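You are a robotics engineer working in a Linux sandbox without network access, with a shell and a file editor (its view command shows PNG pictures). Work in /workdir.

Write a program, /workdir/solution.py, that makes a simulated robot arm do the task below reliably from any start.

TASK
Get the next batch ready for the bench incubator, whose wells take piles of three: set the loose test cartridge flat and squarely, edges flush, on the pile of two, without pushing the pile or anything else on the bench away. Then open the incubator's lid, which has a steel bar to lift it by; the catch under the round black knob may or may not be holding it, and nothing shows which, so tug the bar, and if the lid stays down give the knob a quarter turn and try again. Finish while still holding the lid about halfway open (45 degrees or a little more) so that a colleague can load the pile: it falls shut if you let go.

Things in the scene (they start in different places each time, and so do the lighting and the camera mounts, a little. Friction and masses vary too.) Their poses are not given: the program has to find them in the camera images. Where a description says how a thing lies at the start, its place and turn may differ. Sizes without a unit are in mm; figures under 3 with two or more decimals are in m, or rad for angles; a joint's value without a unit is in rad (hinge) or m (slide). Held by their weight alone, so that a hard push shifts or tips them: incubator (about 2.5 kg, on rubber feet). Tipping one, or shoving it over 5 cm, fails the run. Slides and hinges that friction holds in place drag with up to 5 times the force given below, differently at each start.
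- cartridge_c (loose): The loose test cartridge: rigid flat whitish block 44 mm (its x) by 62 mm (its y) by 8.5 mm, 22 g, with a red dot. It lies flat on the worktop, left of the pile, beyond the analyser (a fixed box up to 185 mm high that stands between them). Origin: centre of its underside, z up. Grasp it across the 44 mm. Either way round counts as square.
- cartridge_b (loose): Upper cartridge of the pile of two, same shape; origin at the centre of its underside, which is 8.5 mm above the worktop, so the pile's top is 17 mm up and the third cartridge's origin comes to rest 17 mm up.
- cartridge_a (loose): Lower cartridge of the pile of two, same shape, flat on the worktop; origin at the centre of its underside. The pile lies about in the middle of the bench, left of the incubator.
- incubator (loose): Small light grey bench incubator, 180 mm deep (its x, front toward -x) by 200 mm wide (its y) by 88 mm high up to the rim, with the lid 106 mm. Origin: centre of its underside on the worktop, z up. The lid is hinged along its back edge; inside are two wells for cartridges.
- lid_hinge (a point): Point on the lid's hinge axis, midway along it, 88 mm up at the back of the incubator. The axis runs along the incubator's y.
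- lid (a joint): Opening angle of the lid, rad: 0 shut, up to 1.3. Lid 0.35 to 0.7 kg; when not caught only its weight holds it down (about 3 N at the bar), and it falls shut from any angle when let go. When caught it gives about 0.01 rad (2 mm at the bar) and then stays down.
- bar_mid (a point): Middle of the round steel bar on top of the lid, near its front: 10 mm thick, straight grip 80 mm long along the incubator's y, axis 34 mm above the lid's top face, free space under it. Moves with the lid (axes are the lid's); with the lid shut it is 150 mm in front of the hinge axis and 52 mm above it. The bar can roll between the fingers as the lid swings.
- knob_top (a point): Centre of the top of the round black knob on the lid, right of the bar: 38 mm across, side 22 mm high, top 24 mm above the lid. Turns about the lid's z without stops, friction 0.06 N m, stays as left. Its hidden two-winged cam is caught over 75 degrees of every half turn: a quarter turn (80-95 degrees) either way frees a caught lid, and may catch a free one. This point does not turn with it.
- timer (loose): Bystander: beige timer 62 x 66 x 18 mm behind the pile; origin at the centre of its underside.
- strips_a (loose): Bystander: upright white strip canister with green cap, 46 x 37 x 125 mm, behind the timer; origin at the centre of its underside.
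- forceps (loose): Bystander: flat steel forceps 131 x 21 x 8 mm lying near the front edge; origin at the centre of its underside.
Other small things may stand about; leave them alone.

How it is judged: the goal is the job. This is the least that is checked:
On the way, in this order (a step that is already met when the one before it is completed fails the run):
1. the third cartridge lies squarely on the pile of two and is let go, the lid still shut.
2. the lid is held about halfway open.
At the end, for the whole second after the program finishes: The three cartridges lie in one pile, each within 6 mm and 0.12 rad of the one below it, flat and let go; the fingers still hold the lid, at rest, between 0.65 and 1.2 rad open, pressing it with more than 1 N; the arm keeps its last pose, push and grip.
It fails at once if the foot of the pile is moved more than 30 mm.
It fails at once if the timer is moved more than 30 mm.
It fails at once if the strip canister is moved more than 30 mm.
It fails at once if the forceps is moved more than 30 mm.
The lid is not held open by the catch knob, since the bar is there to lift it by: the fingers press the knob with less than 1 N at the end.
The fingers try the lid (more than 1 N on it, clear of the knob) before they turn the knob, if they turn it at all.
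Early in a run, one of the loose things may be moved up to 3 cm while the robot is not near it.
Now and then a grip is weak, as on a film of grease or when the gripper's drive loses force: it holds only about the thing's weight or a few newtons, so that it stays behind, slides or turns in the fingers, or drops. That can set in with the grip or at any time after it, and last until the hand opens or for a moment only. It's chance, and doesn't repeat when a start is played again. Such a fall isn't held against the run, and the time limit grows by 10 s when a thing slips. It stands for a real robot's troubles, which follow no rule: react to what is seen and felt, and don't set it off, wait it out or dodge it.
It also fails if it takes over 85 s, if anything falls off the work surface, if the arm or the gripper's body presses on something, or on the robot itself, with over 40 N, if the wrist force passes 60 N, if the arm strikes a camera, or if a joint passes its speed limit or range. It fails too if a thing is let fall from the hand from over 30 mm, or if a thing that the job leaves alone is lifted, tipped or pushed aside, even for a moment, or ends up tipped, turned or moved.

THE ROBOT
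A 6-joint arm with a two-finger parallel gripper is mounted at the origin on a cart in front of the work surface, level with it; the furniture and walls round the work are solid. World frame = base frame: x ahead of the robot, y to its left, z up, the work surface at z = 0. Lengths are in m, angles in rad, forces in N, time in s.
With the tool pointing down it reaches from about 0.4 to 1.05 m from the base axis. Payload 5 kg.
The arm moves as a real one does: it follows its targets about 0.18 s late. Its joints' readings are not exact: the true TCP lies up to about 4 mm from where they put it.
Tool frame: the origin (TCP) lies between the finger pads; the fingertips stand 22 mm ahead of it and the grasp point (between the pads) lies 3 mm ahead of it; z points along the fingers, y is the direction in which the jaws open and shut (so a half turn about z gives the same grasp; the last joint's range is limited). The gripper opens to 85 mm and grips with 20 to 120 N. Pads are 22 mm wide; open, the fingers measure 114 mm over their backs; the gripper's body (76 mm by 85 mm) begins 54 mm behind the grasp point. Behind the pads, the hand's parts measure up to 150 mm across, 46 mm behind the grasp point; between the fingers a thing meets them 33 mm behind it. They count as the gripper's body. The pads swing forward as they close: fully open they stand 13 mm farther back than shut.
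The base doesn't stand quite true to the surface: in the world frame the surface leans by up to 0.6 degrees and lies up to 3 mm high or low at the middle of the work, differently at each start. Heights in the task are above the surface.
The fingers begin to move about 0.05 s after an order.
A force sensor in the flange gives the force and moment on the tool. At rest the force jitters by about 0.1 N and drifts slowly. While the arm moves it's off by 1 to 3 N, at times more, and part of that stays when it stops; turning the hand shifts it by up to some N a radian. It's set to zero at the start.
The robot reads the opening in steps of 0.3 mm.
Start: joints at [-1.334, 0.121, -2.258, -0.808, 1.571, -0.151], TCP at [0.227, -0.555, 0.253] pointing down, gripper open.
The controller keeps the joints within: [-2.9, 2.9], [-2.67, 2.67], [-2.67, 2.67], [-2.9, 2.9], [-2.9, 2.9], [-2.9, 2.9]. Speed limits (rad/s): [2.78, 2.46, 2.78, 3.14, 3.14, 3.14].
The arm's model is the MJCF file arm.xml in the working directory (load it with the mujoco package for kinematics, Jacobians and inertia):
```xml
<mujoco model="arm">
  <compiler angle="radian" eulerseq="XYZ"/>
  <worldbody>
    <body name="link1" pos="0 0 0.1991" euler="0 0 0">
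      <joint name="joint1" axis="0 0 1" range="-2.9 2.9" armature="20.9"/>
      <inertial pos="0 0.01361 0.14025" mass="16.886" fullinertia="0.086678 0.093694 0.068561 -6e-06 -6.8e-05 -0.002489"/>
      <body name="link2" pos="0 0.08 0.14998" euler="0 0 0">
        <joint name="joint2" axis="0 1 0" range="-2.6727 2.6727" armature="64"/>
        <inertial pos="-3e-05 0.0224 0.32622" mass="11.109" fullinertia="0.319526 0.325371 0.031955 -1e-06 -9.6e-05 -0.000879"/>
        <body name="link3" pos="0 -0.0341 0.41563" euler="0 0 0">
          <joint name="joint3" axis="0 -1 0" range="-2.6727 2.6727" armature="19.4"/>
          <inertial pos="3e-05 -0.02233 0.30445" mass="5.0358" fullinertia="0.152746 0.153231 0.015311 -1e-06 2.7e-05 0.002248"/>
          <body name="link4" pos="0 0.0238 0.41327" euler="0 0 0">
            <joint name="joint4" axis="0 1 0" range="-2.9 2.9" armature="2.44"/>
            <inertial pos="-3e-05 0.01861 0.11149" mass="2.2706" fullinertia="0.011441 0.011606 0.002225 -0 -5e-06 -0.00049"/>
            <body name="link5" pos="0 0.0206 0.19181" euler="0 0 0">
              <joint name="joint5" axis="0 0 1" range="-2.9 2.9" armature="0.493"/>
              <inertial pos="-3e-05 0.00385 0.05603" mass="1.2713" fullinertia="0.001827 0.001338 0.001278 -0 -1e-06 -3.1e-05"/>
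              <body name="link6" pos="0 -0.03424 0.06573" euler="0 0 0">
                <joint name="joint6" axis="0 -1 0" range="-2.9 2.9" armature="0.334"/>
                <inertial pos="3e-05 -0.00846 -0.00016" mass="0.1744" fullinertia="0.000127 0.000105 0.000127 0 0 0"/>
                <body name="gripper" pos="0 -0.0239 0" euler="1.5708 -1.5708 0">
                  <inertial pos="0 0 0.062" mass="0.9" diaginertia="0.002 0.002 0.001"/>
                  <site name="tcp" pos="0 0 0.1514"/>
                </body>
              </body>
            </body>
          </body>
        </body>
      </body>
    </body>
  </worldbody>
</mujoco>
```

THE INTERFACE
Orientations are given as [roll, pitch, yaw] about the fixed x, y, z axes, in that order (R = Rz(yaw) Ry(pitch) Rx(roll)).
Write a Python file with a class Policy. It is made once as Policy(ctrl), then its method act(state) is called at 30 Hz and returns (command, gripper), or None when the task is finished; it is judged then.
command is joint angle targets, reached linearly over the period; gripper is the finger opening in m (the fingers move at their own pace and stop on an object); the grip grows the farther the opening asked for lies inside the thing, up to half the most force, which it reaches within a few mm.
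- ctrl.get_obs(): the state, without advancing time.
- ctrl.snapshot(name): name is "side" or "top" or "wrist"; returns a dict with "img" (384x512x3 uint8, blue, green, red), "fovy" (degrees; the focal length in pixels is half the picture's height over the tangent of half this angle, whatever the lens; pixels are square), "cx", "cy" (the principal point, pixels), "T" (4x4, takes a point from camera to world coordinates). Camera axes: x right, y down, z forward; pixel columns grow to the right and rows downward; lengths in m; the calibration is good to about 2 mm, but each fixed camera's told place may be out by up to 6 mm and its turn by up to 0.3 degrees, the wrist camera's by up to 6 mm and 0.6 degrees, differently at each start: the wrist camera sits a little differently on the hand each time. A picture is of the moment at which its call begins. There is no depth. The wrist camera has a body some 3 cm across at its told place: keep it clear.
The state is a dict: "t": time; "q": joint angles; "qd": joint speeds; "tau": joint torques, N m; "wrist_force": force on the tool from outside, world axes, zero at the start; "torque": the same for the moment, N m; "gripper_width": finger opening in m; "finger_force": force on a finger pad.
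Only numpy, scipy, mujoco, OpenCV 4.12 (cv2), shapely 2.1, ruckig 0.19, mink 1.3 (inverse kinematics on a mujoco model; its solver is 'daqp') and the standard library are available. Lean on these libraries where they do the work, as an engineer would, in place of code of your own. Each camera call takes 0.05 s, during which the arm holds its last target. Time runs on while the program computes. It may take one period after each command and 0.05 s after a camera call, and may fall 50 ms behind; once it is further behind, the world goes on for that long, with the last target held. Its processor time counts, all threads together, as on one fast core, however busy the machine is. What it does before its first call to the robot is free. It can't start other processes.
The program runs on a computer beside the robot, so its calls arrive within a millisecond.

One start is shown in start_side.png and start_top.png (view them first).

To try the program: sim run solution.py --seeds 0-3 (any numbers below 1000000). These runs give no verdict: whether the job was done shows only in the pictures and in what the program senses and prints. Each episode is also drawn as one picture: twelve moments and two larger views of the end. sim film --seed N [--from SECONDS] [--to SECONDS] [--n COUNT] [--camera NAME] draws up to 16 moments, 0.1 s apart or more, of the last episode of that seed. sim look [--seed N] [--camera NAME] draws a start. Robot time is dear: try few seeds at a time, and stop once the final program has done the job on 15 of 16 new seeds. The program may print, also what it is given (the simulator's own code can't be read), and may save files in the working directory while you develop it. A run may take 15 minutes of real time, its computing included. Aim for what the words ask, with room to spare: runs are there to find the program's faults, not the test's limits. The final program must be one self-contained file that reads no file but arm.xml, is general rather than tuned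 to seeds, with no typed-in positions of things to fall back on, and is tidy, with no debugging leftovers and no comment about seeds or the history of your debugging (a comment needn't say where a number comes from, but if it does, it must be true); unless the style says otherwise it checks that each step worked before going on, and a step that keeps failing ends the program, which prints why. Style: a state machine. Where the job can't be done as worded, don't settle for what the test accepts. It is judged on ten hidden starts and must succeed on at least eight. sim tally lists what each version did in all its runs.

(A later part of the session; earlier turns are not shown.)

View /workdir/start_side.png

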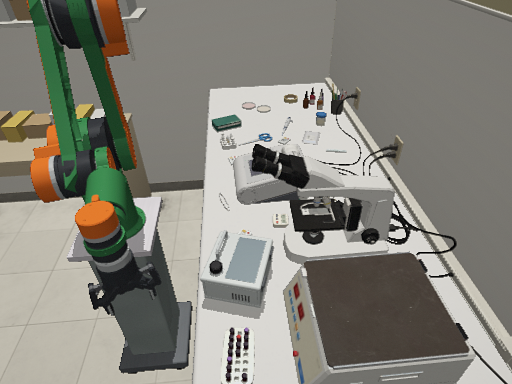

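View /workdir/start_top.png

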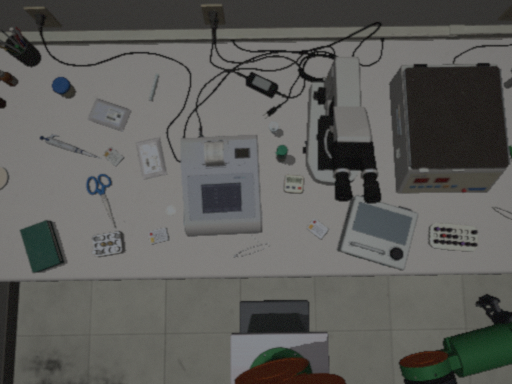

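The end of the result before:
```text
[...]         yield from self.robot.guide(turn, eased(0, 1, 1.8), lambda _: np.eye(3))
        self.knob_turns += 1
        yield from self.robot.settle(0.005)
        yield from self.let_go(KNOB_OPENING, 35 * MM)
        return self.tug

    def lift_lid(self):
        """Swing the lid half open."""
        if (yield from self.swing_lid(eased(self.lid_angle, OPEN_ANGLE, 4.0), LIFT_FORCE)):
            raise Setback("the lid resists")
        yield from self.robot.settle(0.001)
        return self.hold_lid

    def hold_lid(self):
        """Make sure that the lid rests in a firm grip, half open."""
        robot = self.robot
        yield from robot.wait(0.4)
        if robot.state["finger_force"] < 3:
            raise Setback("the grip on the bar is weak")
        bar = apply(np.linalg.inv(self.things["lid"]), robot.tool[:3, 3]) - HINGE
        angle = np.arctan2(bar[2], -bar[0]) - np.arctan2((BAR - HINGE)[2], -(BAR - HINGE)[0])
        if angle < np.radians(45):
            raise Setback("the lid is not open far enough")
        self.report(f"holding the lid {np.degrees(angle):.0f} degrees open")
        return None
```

```bash
cd /workdir && cat solution.py
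```

```bash
cd /workdir && sim tally; ls
```

```text
"""Put the third test cartridge on the pile, then open the incubator's lid and hold it half open.

The top camera gives the rough layout, the wrist camera the exact poses, and touch the height of the worktop.
Grasps and routes are chosen for their clearance in a coarse model of the hand and of what stands about.
Poses are 4x4 matrices; a cartridge's pose is that of its top face, the lid's that of the middle of its top face.
"""
from collections import Counter, deque
from itertools import product

import cv2
import mink
import mujoco
import numpy as np
from scipy.interpolate import CubicSpline
from scipy.ndimage import map_coordinates
from scipy.optimize import approx_fprime, least_squares
from scipy.sparse import csr_matrix
from scipy.sparse.csgraph import dijkstra
from scipy.spatial import KDTree
from scipy.spatial.distance import cdist
from scipy.spatial.transform import Rotation, Slerp
from shapely import Polygon, box

MM = 1e-3
PERIOD = 1 / 30
UP = np.array([0.0, 0.0, 1.0])

# Cartridge; the label is given in the frame of its top face.
CART_WIDTH, CART_LENGTH, CART_HEIGHT = 44 * MM, 62 * MM, 8.5 * MM
DOT, DOT_RADIUS = np.array([11, 21]) * MM, 5 * MM
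PATCH, PATCH_HALF = np.array([-9, 21]) * MM, np.array([8, 6]) * MM
LINES = np.array([[(4, 14), (5, -2), (6, -20)], [(-2, 16), (0, -2), (0, -20)],
                  [(-8, 18), (-5, -2), (-6, -20)], [(-14, 20), (-10, -2), (-12, -20)]]) * MM

# Incubator, in the frame of the shut lid.
LID_HEIGHT = 106 * MM
WINDOW, WINDOW_HALF = np.array([28.5, 0]) * MM, np.array([46.2, 86.2]) * MM
HINGE = np.array([90, 0, -18]) * MM
BAR, BAR_THICKNESS = np.array([-60, 28, 34]) * MM, 10 * MM
KNOB, KNOB_RADIUS = np.array([-50, -62, 24]) * MM, 19 * MM

# Marks by which the top camera finds the tall things: height, and rectangles (x, y, half x, half y).
ANALYSER_SCREEN = 0.112, [(0, 0, 0.046, 0.062)]
MICROSCOPE_EYEPIECES = 0.39, [(0, 0.036, 0.035, 0.019), (0, -0.036, 0.035, 0.019)]
CANISTER_HEIGHT = 125 * MM

# Their shapes, about the point on the worktop under the mark. The eyepieces are drawn thick, for safety.
SHAPES = {
    "analyser": """
        <frame euler="0 0 1.8">
          <geom type="cylinder" fromto="-.071 -.126 .05 -.071 .126 .05" size=".046"/>
          <geom type="box" pos=".049 0 .076" size=".123 .126 .046" euler="0 -12 0"/>
          <geom type="box" pos=".15 0 .093" size=".05 .126 .093"/>
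        </frame>""",
    "microscope": """
        <geom type="capsule" fromto="-.015 .036 .392 .09 .036 .34" size=".032"/>
        <geom type="capsule" fromto="-.015 -.036 .392 .09 -.036 .34" size=".032"/>
        <geom type="box" pos=".17 0 .33" size=".1 .06 .045"/>
        <geom type="box" pos=".2 -.005 .07" size=".1 .07 .07"/>
        <geom type="cylinder" pos=".167 -.005 .023" size=".1 .023"/>""",
    "canister": '<geom type="cylinder" pos="0 0 .063" size=".03 .063"/>',
    "pile": '<geom type="box" pos="0 0 -.0085" size=".022 .031 .0085"/>',
    "housing": '<geom type="box" pos="0 0 -.062" size=".09 .1 .044"/>',
    "lid": '<geom type="box" pos="0 0 -.009" size=".09 .1 .009"/>',
    "knob": '<geom type="cylinder" pos="-.05 -.062 .012" size=".02 .012"/>',
    "bar": """
        <geom type="capsule" fromto="-.06 -.02 .034 -.06 .076 .034" size=".005"/>
        <geom type="capsule" fromto="-.06 -.02 0 -.06 -.02 .034" size=".005"/>
        <geom type="capsule" fromto="-.06 .076 0 -.06 .076 .034" size=".005"/>""",
}

PAD_HALF_WIDTH = 11 * MM
CART_OPENING, RELEASE_OPENING, BAR_OPENING, KNOB_OPENING = 55 * MM, 51 * MM, 32 * MM, 54 * MM
CART_SQUEEZE, BAR_SQUEEZE, KNOB_SQUEEZE = 3 * MM, 1.8 * MM, 2.3 * MM    # how far inside a thing the fingers are sent
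TIP_GAP = 1.0 * MM              # the fingertips end this far above the underside of a gripped cartridge
HOVER = 25 * MM                 # straight stretch before and after a grasp or a release
ROOM = 12 * MM                  # clearance at which a working posture is good enough
ROUTE_ROOM = 40 * MM            # the same on the way
TOUCH_FORCE, BUMP_FORCE = 2.5, 14.0
TUG_FORCE = 8.0                 # more than the lid's weight at the bar, less than it takes to tip the incubator
LIFT_FORCE = 11.0               # the same with the drag of the bar rolling between the pads
TUG_ANGLE, OPEN_ANGLE = np.radians(2.2), np.radians(49)
MAX_TRIES = 5


# ---------------------------------------------------------------- geometry

def pose(position=(0, 0, 0), roll=0.0, pitch=0.0, yaw=0.0):
    T = np.eye(4)
    T[:3, :3] = Rotation.from_euler("xyz", [roll, pitch, yaw]).as_matrix()
    T[:3, 3] = position
    return T


def apply(T, points):
    """Transform points; those with two coordinates lie in the plane z = 0."""
    points = np.asarray(points)
    return points @ T[:3, :points.shape[-1]].T + T[:3, 3]


def shifted(T, offset):
    return pose(offset) @ T


def yaw_of(T):
    return np.arctan2(T[1, 0], T[0, 0])


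def wrap(angle, period=2 * np.pi):
    return (angle + period / 2) % period - period / 2


def gap(A, B):
    """Horizontal distance between two poses."""
    return np.linalg.norm(A[:2, 3] - B[:2, 3])


# ------------------------------------------------------------------ vision

class View:
    """A picture together with the camera that took it."""

    def __init__(self, shot, correction=np.eye(4)):
        self.image = shot["img"].astype(np.float32)
        self.grey = self.image.mean(axis=2)
        self.focal = len(self.image) / 2 / np.tan(np.radians(shot["fovy"]) / 2)
        self.centre = np.array([shot["cx"], shot["cy"]])
        self.camera = correction @ shot["T"]
        self.from_world = np.linalg.inv(self.camera)

    def pixels(self, points):
        p = apply(self.from_world, points)
        return self.centre + self.focal * p[..., :2] / p[..., 2:]

    def on_plane(self, pixels, height):
        rays = (np.asarray(pixels) - self.centre) / self.focal @ self.camera[:3, :2].T + self.camera[:3, 2]
        return self.camera[:3, 3] + rays * (height - self.camera[2, 3]) / rays[..., 2:]

    def pixel_size(self, point):
        return apply(self.from_world, point)[2] / self.focal

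    def sample(self, channel, points):
        uv = self.pixels(points)
        return map_coordinates(channel, [uv[..., 1], uv[..., 0]], order=1, mode="nearest")

    def blobs(self, mask, height, smallest, largest):
        """Centres and mean colours of the mask's patches whose area, at the given height, is within limits."""
        count, labels, stats, centres = cv2.connectedComponentsWithStats(mask.astype(np.uint8))
        p, du, dv = (self.on_plane(centres + step, height) for step in [(0, 0), (1, 0), (0, 1)])
        sizes = stats[:, cv2.CC_STAT_AREA]
        areas = sizes * np.linalg.norm(np.cross(du - p, dv - p), axis=1)
        sums = np.transpose([np.bincount(labels[mask], channel, count) for channel in self.image[mask].T])
        keep = (smallest < areas) & (areas < largest)
        return p[keep], sums[keep] / sizes[keep, None]

    def warmth(self):
        """How red or yellow each pixel is, whatever the brightness."""
        blue, _, red = np.moveaxis(self.image, 2, 0)
        return (red - blue) / (red + 20) * (red > 35)


def find_cartridges(view, height):
    """Rough poses of all top faces that show a red dot beside a yellow patch."""
    warmth = view.warmth()
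    warmth -= np.median(warmth)
    dots = patches = np.empty((0, 3))
    for level in 0.3, 0.22, 0.16, 0.11, 0.07:       # shade and distance wash the colours out, the dot's most
        centres, colours = view.blobs(warmth > level, height, 20e-6, 400e-6)
        blue, green, red = colours.T
        is_red = green - blue < 0.3 * (red - blue)
        dots = np.vstack([dots, centres[is_red]])
        if level > 0.15:
            patches = np.vstack([patches, centres[~is_red]])
    found = []
    for i, j in np.argwhere(np.abs(cdist(dots, patches) - np.linalg.norm(DOT - PATCH)) < 3.5 * MM):
        across = dots[i] - patches[j]
        face = pose((dots[i] + patches[j]) / 2, yaw=np.arctan2(across[1], across[0])) @ pose([*-(DOT + PATCH) / 2, 0])
        if all(gap(face, other) > 15 * MM for other in found):
            found.append(face)
    return found


def draw_label(step):
    """The label as points on the top face, with masks for its colours and its lines."""
    x, y = np.meshgrid(np.arange(-19 * MM, 19 * MM, step), np.arange(-24 * MM, 30 * MM, step), indexing="ij")
    points = np.dstack([x, y])
    dot = np.linalg.norm(points - DOT, axis=2) - DOT_RADIUS
    patch = (np.abs(points - PATCH) - PATCH_HALF).max(axis=2)
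    lines = np.full(x.shape, np.inf)
    for line in LINES:
        along = np.clip(y, line[-1, 1], line[0, 1])
        curve = CubicSpline(line[::-1, 1], line[::-1, 0], bc_type="natural")
        lines = np.minimum(lines, np.hypot(x - curve(along), y - along) - 0.45 * MM)
    colours, lines = (np.clip(0.5 - distance / step, 0, 1) for distance in (np.minimum(dot, patch), lines))
    return points, colours, lines


LABEL_STEP = 0.25 * MM
LABEL_POINTS, LABEL_COLOURS, LABEL_LINES = draw_label(LABEL_STEP)


def standardised(values):
    values = values - values.mean()
    return values / (np.linalg.norm(values) + 1e-9)


def fit_cartridge(view, guess, may_swing=False):
    """Refine the pose of a top face by aligning the label; None if the label doesn't match.

    may_swing frees the turn about the face's x, which is how a cartridge can swing between the pads.
    """
    colours = np.clip(view.warmth(), 0.1, 0.45)
    brightness = np.log(view.image[..., 2] + 10)
    lines = np.minimum(cv2.morphologyEx(brightness, cv2.MORPH_BLACKHAT, np.ones((5, 5), np.uint8)), 0.5)
    fingers = cv2.morphologyEx((view.image[..., 2] < 30).astype(np.uint8), cv2.MORPH_OPEN, np.ones((5, 5)))
    hidden = cv2.dilate(fingers, np.ones((9, 9))).astype(np.float32)
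    pixel = view.pixel_size(guess[:3, 3])
    points = LABEL_POINTS[::3, ::3].reshape(-1, 2)
    areas = points[:, 1] > 12 * MM, (points[:, 1] < 13 * MM) & (np.abs(points[:, 0] + 3 * MM) < 13 * MM)

    def placed(p):
        return guess @ pose(p[:3] * MM, yaw=p[3] / 30, roll=p[4] / 30 if may_swing else 0)

    p = np.zeros(5 if may_swing else 4)
    for blur in 1.6 * MM, 0.6 * MM:
        in_sight = view.sample(hidden, apply(placed(p), points)) < 0.5
        regions = [area & in_sight for area in areas]
        if min(region.sum() for region in regions) < 150:
            return None
        seen = [cv2.GaussianBlur(channel, None, blur / pixel) for channel in (colours, lines)]
        drawn = [cv2.GaussianBlur(mask, None, np.hypot(blur, 0.4 * pixel) / LABEL_STEP)[::3, ::3].ravel()
                 for mask in (LABEL_COLOURS, LABEL_LINES)]
        drawn = [standardised(mask[region]) for mask, region in zip(drawn, regions)]

        def mismatch(p):
            world = apply(placed(p), points)
            parts = [standardised(view.sample(channel, world[region])) - mask
                     for channel, mask, region in zip(seen, drawn, regions)]
            return np.concatenate([*parts, 0.002 * p])

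        fit = least_squares(mismatch, p, jac=lambda p: approx_fprime(p, mismatch, 0.02), ftol=1e-4, max_nfev=20)
        p = fit.x
    return placed(p) if fit.cost < 0.6 else None


def see_cartridges(view, height):
    """Exact poses of all top faces in a wrist picture."""
    faces = (fit_cartridge(view, guess) for guess in find_cartridges(view, height))
    return [face for face in faces if face is not None]


def window_outline(spacing):
    """Points round the lid's window, and the outward normal at each."""
    points, normals = [], []
    for axis, (along, across) in enumerate([WINDOW_HALF[::-1], WINDOW_HALF]):
        steps = np.arange(-along + 5 * MM, along - 4 * MM, spacing)
        for normal in np.eye(2)[axis], -np.eye(2)[axis]:
            points.append(WINDOW + across * normal + np.outer(steps, normal[::-1]))
            normals.append(np.tile(normal, (len(steps), 1)))
    return np.vstack(points), np.vstack(normals)


def best_lid(view, candidates):
    """Of several lid poses, the one whose window is most plainly darker than its surround; None if none is."""
    points, normals = window_outline(8 * MM)
    brightness = np.log(view.grey + 10)
    candidates = np.array(candidates)
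    outside, inside = (view.sample(brightness, (points + side * 4 * MM * normals) @ candidates[:, :3, :2].swapaxes(1, 2)
                                   + candidates[:, None, :3, 3]) for side in (1, -1))
    contrast = outside - inside
    scores = (np.clip(contrast / 0.1, -1, 1) * (contrast < 0.65)).mean(axis=1)      # black things don't count
    return candidates[scores.argmax()] if scores.max() > 0.45 else None


def find_lid(view):
    """Rough pose of the shut lid, from the round dark knob and the window beside it."""
    height = LID_HEIGHT + KNOB[2] - 4 * MM
    radius = KNOB_RADIUS * view.focal / (view.camera[2, 3] - height)
    brightness = np.log(view.grey + 10)
    spots = cv2.GaussianBlur(brightness, None, radius) - cv2.GaussianBlur(brightness, None, 0.6 * radius)
    rows, columns = np.nonzero((spots == cv2.dilate(spots, np.ones((15, 15)))) & (spots > 0.06))
    knobs = view.on_plane(np.c_[columns, rows], height)
    angles = np.linspace(0, 2 * np.pi, 16, endpoint=False)
    rings = knobs[:, None] + 1.5 * KNOB_RADIUS * np.c_[np.cos(angles), np.sin(angles), 0 * angles]
    knobs = knobs[np.percentile(view.sample(brightness, rings), 10, axis=1) > brightness[rows, columns] + 0.15]
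    turns = [pose(yaw=yaw) @ pose([*-KNOB[:2], 0]) for yaw in np.radians(np.arange(-90, 90, 2))]
    places = [pose([x, y, LID_HEIGHT]) for x, y, _ in knobs]
    return best_lid(view, [place @ turn for place in places for turn in turns]) if places else None


def fit_lid(view, guess, reaches=(14 * MM, 5 * MM, 2.5 * MM)):
    """Refine the pose of the lid on the edges of its window; None if too little of them is seen."""
    points, normals = window_outline(3 * MM)
    brightness = np.log(cv2.GaussianBlur(view.grey, None, 0.8) + 10)
    lid = guess
    for reach in reaches:
        offsets = np.linspace(-reach, reach, 57)
        probes = apply(lid, points[:, None] + offsets[:, None] * normals[:, None])
        profiles = view.sample(brightness, probes)
        slopes = np.gradient(profiles, axis=1) * view.pixel_size(lid[:3, 3]) / (offsets[1] - offsets[0])
        peaks = slopes.argmax(axis=1)
        uv = view.pixels(probes[np.arange(len(points)), peaks])
        good = ((slopes.max(axis=1) > 0.025) & (profiles.min(axis=1) > np.log(40))
                & (peaks > 0) & (peaks < len(offsets) - 1)
                & (uv > 2).all(axis=1) & (uv < np.array(view.grey.shape[::-1]) - 3).all(axis=1))
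        if good.mean() < 0.4:
            return None
        rays = view.on_plane(uv[good], lid[2, 3]) - view.camera[:3, 3]

        def placed(p):
            return lid @ pose(p[:3] * MM, yaw=p[3] / 100)

        def misses(p):
            to_lid = np.linalg.inv(placed(p))
            origin, directions = apply(to_lid, view.camera[:3, 3]), rays @ to_lid[:3, :3].T
< truncated lines 316-967 >
...bot.look()
        faces = [face for face in see_cartridges(view, self.cartridge[2, 3]) if gap(face, self.cartridge) < 0.06]
        if not faces:
            raise Setback("the loose cartridge is not where it was seen", self.search)
        self.camera = np.linalg.inv(tool) @ view.camera
        return min(faces, key=lambda face: gap(face, self.cartridge)), tool

    def calibrate(self):
        """See the cartridge from three poses, which shows how far the wrist camera is shifted and turned.

        The first and last look are with the hand at the same turn, so they disagree if the cartridge was moved.
        """
        def above(aside, turn):
            return facing_hand(expected) @ pose([0, aside, 0.13], yaw=turn) @ HAND_DOWN

        expected = self.cartridge
        looks = []
        for go, aside, turn in (self.travel, 0.07, 0), (self.robot.move, 0, np.radians(65)), (self.robot.move, 0, 0):
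            yield from go(above(aside, turn))
            looks.append(self.look_at_cartridge())
        self.cartridge = looks[-1][0]

        # The label's size gives a less certain distance than its direction does: put all three at one height.
        height = np.median([face[2, 3] for face, _ in looks])
        for face, tool in looks:
            ray = face[:3, 3] - (tool @ self.camera)[:3, 3]
            face[:3, 3] += ray * (height - face[2, 3]) / ray[2]

        def correction(p):
            return pose([p[0] * MM, p[1] * MM, 0], yaw=p[2] / 100)

        def corrected(p):
            return np.array([tool @ correction(p) @ np.linalg.inv(tool) @ face for face, tool in looks])

        fit = least_squares(lambda p: np.diff(corrected(p)[:, :2, 3], axis=0).ravel() / MM, np.zeros(3))
        if np.abs(fit.fun).max() > 1.2 or np.abs(fit.x / [11, 11, 2.8]).max() > 1:
            raise Setback("the looks at the cartridge disagree")
        self.robot.camera_error = correction(fit.x) @ self.robot.camera_error
        self.cartridge = corrected(fit.x)[-1]
        self.calibrated = True
        if not self.failures:
            self.align_layout(self.cartridge, expected)
        return self.pick

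    def lies_on_pile(self, face):
        return gap(face, self.things["pile"]) < 40 * MM and face[2, 3] > self.things["pile"][2, 3] + CART_HEIGHT / 2

    def search(self):
        """Look for the cartridge from above, from higher at each try."""
        yield from self.robot.release(max(CART_OPENING, self.robot.width))
        self.held = None
        failures = self.failures[self.search]
        wanted = facing_hand(pose([*self.cartridge[:2, 3], 0.15 + 0.04 * failures])) @ HAND_DOWN
        offsets = product((0, -0.04, -0.08, -0.12), (0, 0.04, 0.08), (0,))
        yield from self.travel(self.planner.viewpoint(wanted, CART_OPENING, list(offsets)), CART_OPENING)
        view, _ = self.robot.look()
        faces = [face for face in see_cartridges(view, 2 * CART_HEIGHT) if gap(face, self.cartridge) < 0.15
                 and (gap(face, self.things["pile"]) > 30 * MM or self.lies_on_pile(face))]
        if not faces:
            raise Setback("the loose cartridge is nowhere to be seen")
        self.cartridge = min(faces, key=lambda face: gap(face, self.cartridge))
        if not self.calibrated:
            return self.calibrate
        return self.check_pile if self.lies_on_pile(self.cartridge) else self.pick

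    def check_cartridge_grip(self):
        if self.robot.hand_is_empty():
            self.cartridge = self.robot.tool @ self.held
            self.robot.check_grip = None
            raise Setback("the cartridge slipped out of the fingers", self.search)

    def see_held(self, view, tool):
        """Update the pose of the cartridge in the hand."""
        guess = tool @ self.held @ self.label_turn
        face = fit_cartridge(view, guess, may_swing=True)
        if face is not None and angle_between(face, guess) < np.radians(5):
            face = fit_cartridge(view, guess)
        if face is None:
            raise Setback("the cartridge has turned in the fingers", self.put_back)
        self.held = np.linalg.inv(tool) @ face @ self.label_turn

    def pick(self):
        """Grip the cartridge with the fingertips just above its underside, and lift it."""
        robot = self.robot
        self.refresh_layout()
        on_pile = self.lies_on_pile(self.cartridge)
        face = facing_hand(self.cartridge)
        grasp = self.planner.grasp(face, on_pile, (0, 0, 14, -14, 21)[self.failures[self.pick]] * MM)
        yield from self.travel(shifted(grasp, HOVER * UP), CART_OPENING)
        closer, _ = self.look_at_cartridge()
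        grasp = closer @ np.linalg.inv(self.cartridge) @ grasp
        self.cartridge = closer
        touch = 0.0
        if on_pile:
            yield from robot.move(shifted(grasp, 1 * MM * UP), 0.04)
        else:
            swing = -grasp[2, 2] * (fingertip(CART_WIDTH) - fingertip(CART_OPENING))
            # Until it has been touched, the worktop is only known to lie near both the seen height and zero.
            seen = self.cartridge[2, 3] - CART_HEIGHT
            above = 4 * MM if self.pick_pose is not None else np.clip(11 * MM - seen, 4 * MM, 11 * MM)
            touch = yield from robot.feel_down(shifted(grasp, -(TIP_GAP + swing) * UP), above, 12 * MM)
            if touch is None:
                raise Setback("the fingertips did not meet the worktop")
            grasp = shifted(grasp, touch * UP)
            yield from robot.aim(grasp)
            yield from robot.settle(0.001)
        if not (yield from robot.grip(CART_WIDTH, CART_SQUEEZE)):
            badly_aimed = robot.hand_is_empty() and self.pick_pose is None
            yield from robot.release(CART_OPENING)
            yield from robot.move(shifted(grasp, HOVER * UP))
            raise Setback("the fingers did not close firmly on the cartridge",
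                          self.calibrate if badly_aimed else self.pick)
        robot.camera_error = shifted(robot.camera_error, touch * grasp[2, :3])
        self.cartridge = shifted(self.cartridge, touch * UP)
        face = facing_hand(self.cartridge)
        self.pick_pose = grasp
        self.held = np.linalg.inv(robot.tool) @ face
        self.label_turn = np.linalg.inv(face) @ self.cartridge
        robot.check_grip = self.check_cartridge_grip
        yield from robot.move(shifted(grasp, (HOVER + 10 * MM) * UP), 0.06)
        self.see_held(*robot.look())
        self.refresh_layout()
        return self.carry

    def put_back(self):
        """Set a badly held cartridge down where it came from."""
        yield from self.travel(shifted(self.pick_pose, 50 * MM * UP))
        yield from self.robot.feel_down(self.pick_pose, 20 * MM, 1 * MM)
        self.cartridge = self.robot.tool @ self.held
        yield from self.robot.release(CART_OPENING)
        yield from self.robot.move(shifted(self.robot.target, HOVER * UP))
        return self.search

    def carry(self):
        """Take the cartridge to the pile, and see both in one picture so that the camera's errors cancel."""
        spare = 12 * MM + 15 * MM * self.failures[self.carry]
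        yield from self.travel(self.planner.pile_viewpoint(self.held, self.camera, spare))
        view, tool = self.robot.look()
        self.see_held(view, tool)
        expected = self.things["pile"]
        piles = [face for face in see_cartridges(view, expected[2, 3])
                 if gap(face, expected) < 0.06 and abs(face[2, 3] - expected[2, 3]) < 20 * MM]
        if not piles:
            raise Setback("the pile is not where it was seen")
        self.align_layout(piles[0], expected)
        self.things["pile"] = piles[0]
        return self.place

    def place(self):
        """Lower the cartridge until it rests on the pile, and let go."""
        robot = self.robot
        score, goal = self.planner.placement(self.planner.scene(RELEASE_OPENING, without=("pile",)), self.held)
        if score < -ROOM:
            raise Setback("there is no room to place the cartridge as it is held", self.put_back)
        yield from self.travel(shifted(goal, HOVER * UP))
        before = self.held
        self.see_held(*robot.look())
        if np.abs(self.held - before)[:3, 3].max() > 2 * MM or angle_between(self.held, before) > np.radians(5):
            raise Setback("the cartridge has shifted in the fingers", self.place)
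        tilt = angle_between(self.arm.within_reach([goal])[0][0] @ self.held, self.things["pile"])
        touch = yield from robot.feel_down(goal, 6 * MM + CART_WIDTH / 2 * np.sin(tilt), 8 * MM)
        yield from robot.settle(0.001)
        self.cartridge = robot.tool @ self.held @ self.label_turn
        yield from robot.release(RELEASE_OPENING)
        self.held = None
        yield from robot.move(shifted(goal, ((touch or 0) + HOVER) * UP), 0.06)
        return self.check_pile

    def check_pile(self):
        """See that the cartridge lies on the pile, edges flush."""
        yield from self.robot.move_fingers(CART_OPENING)
        pile = self.things["pile"]
        self.cartridge = pose(self.cartridge[:3, 3], yaw=yaw_of(self.cartridge))
        self.cartridge, _ = self.look_at_cartridge()
        if not self.lies_on_pile(self.cartridge):
            raise Setback("the cartridge does not lie on the pile")
        offset, turn = gap(self.cartridge, pile), abs(wrap(yaw_of(self.cartridge) - yaw_of(pile), np.pi))
        report = f"the cartridge lies {offset / MM:.1f} mm and {turn:.3f} rad off the pile"
        if offset > 3 * MM or turn > 0.06:
            raise Setback(report, self.pick)
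        self.report(report)
        self.things["pile"] = self.cartridge
        return self.measure_lid

    # The lid.

    def measure_lid(self):
        """Find the shut lid exactly, and plan how to open it."""
        failures = self.failures[self.measure_lid]
        lid = self.things["lid"]
        wanted = lid @ pose([BAR[0], 0.05, 0.11 + 0.025 * failures]) @ HAND_DOWN
        offsets = [lid[:3, :3] @ offset for offset in product((0.02, 0, -0.02, -0.04, -0.06), (0, 0.03), (0, 0.03))]
        yield from self.travel(self.planner.viewpoint(wanted, CART_OPENING, offsets), CART_OPENING)
        lid = see_lid(self.robot.look()[0], lid)
        if lid is None:
            raise Setback("the lid's window is not in the wrist picture")
        self.things["lid"] = lid
        self.bar_path = self.planner.lid_opening()
        if self.bar_path is None:
            raise Setback("there is no room for the hand to open the lid")
        return self.tug

    def take_hold(self, tool, opening, size, squeeze, back):
        """Approach bar or knob along the fingers, centre on it by touch, and grip."""
        yield from self.travel(tool @ pose([0, 0, -back]), opening)
        yield from self.robot.move(tool)
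        self.things["lid"] = shifted(self.things["lid"], (yield from self.robot.centre_on(size)))
        for _ in range(2):
            if (yield from self.robot.grip(size, squeeze)):
                return
            yield from self.robot.release(size + 8 * MM)
        raise Setback("the fingers did not close firmly on it")

    def let_go(self, opening, back):
        yield from self.robot.release(opening)
        yield from self.robot.move(self.robot.target @ pose([0, 0, -back]))

    def let_go_of_lid(self):
        """After a setback at the incubator: put the lid down if it is still held, withdraw and look again."""
        robot = self.robot
        robot.check_grip = None
        if self.lid_angle > TUG_ANGLE and self.holds_bar():
            yield from self.swing_lid(eased(self.lid_angle, TUG_ANGLE, 0.5 + 3 * self.lid_angle))
            yield from robot.settle()
        self.lid_angle = 0.0
        yield from self.let_go(KNOB_OPENING if robot.width > BAR_OPENING + 2 * MM else BAR_OPENING, 35 * MM)
        return self.measure_lid

    def holds_bar(self):
        return not self.robot.hand_is_empty() and self.robot.width < BAR_THICKNESS + 4 * MM

    def check_bar_grip(self):
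        if not self.holds_bar():
            raise Setback("the bar slipped out of the fingers")

    def swing_lid(self, angles, pull_limit=np.inf):
        """Move the held bar round the hinge; stop and return True if the pull on it passes the limit."""
        def forward(angle):
            lid = swung(self.things["lid"], angle)
            axis, arm = lid[:3, 1], lid[:3, :3] @ ((BAR - HINGE) * [1, 0, 1])
            return np.cross(axis, arm) / np.linalg.norm(arm)

        def yielding(angle):
            return np.eye(3) - np.outer(forward(angle), forward(angle))

        def stop(angle, force):
            self.lid_angle = angle
            return -force @ forward(angle) > pull_limit

        return (yield from self.robot.guide(self.bar_path, angles, yielding, stop))

    def tug(self):
        """Grip the bar and pull gently, to feel whether the catch holds the lid."""
        robot = self.robot
        yield from self.take_hold(self.bar_path(0), BAR_OPENING, BAR_THICKNESS, BAR_SQUEEZE, 35 * MM)
        robot.check_grip = self.check_bar_grip
        angles = np.r_[np.linspace(0, TUG_ANGLE, 50), np.full(6, TUG_ANGLE)]
        if not (yield from self.swing_lid(angles, TUG_FORCE)):
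            return self.lift_lid
        self.report("the catch holds the lid")
        self.lid_angle = 0.0
        yield from robot.aim(shifted(robot.tool, -0.5 * MM * UP))
        yield from self.let_go(BAR_OPENING, 35 * MM)
        if self.knob_turns == MAX_TRIES:
            self.report("giving up, because the lid stays down however the knob is turned")
            return None
        return self.turn_knob

    def turn_knob(self):
        """Give the knob a quarter turn; only the next tug can tell whether that has freed the lid."""
        turn = self.planner.knob_turn
        yield from self.take_hold(turn(0), KNOB_OPENING, 2 * KNOB_RADIUS, KNOB_SQUEEZE, 25 * MM)
        yield from self.robot.guide(turn, eased(0, 1, 1.8), lambda _: np.eye(3))
        self.knob_turns += 1
        yield from self.robot.settle(0.005)
        yield from self.let_go(KNOB_OPENING, 35 * MM)
        return self.tug

    def lift_lid(self):
        """Swing the lid half open."""
        if (yield from self.swing_lid(eased(self.lid_angle, OPEN_ANGLE, 4.0), LIFT_FORCE)):
            raise Setback("the lid resists")
        yield from self.robot.settle(0.001)
        return self.hold_lid

    def hold_lid(self):
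        """Make sure that the lid rests in a firm grip, half open."""
        robot = self.robot
        yield from robot.wait(0.4)
        if robot.state["finger_force"] < 3:
            raise Setback("the grip on the bar is weak")
        bar = apply(np.linalg.inv(self.things["lid"]), robot.tool[:3, 3]) - HINGE
        angle = np.arctan2(bar[2], -bar[0]) - np.arctan2((BAR - HINGE)[2], -(BAR - HINGE)[0])
        if angle < np.radians(45):
            raise Setback("the lid is not open far enough")
        self.report(f"holding the lid {np.degrees(angle):.0f} degrees open")
        return None
```

```text
versions 1-1: 1 runs
version 2, probe1.py: 2 runs, on seeds 0,4; peak wrist force 2 N, highest fall 0 mm, largest shift of a thing to be left alone 0 mm
version 3, dbg.py: 1 runs, on seeds 4; peak wrist force 57 N, highest fall 0 mm, largest shift of a thing to be left alone 0 mm
version 4, dbg.py: 2 runs, on seeds 0,32; peak wrist force 43 N, highest fall 0 mm, largest shift of a thing to be left alone 0 mm
version 5, dbg.py: 2 runs, on seeds 0,32; peak wrist force 40 N, highest fall 1 mm, largest shift of a thing to be left alone 0 mm
version 6, dbg.py: 4 runs, on seeds 15-16,47,51; peak wrist force 33 N, highest fall 0 mm, largest shift of a thing to be left alone 0 mm
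version 7, dbg.py: 4 runs, on seeds 16,21,51,57; peak wrist force 18 N, highest fall 1 mm, largest shift of a thing to be left alone 0 mm
version 8, dbg.py: 4 runs, on seeds 51,100-102; peak wrist force 26 N, highest fall 2 mm, largest shift of a thing to be left alone 0 mm
version 9, inj1.py: 1 runs, on seeds 102; peak wrist force 25 N, highest fall 29 mm, largest shift of a thing to be left alone 0 mm
version 10, inj2.py: 1 runs, on seeds 101; peak wrist force 26 N, highest fall 9 mm, largest shift of a thing to be left alone 0 mm
version 11, inj3.py: 1 runs, on seeds 57; peak wrist force 13 N, highest fall 0 mm, largest shift of a thing to be left alone 0 mm
version 12, dbg.py: 2 runs, on seeds 34,52; peak wrist force 28 N, highest fall 0 mm, largest shift of a thing to be left alone 0 mm
version 13, inj4.py: 1 runs, on seeds 1; peak wrist force 21 N, highest fall 0 mm, largest shift of a thing to be left alone 0 mm
The program as it stands hasn't run.
a.py
arm.xml
b.py
ba.py
clear.py
data
dbg.py
dbgtail.txt
ed.py
inj1.py
inj2.py
inj3.py
inj4.py
m.png
m2.png
m3.png
off.txt
offline.py
pics
plot.py
probe0.py
probe1.py
regress.py
solution.py
start_side.png
start_top.png
tops
util.py
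vis.py
```

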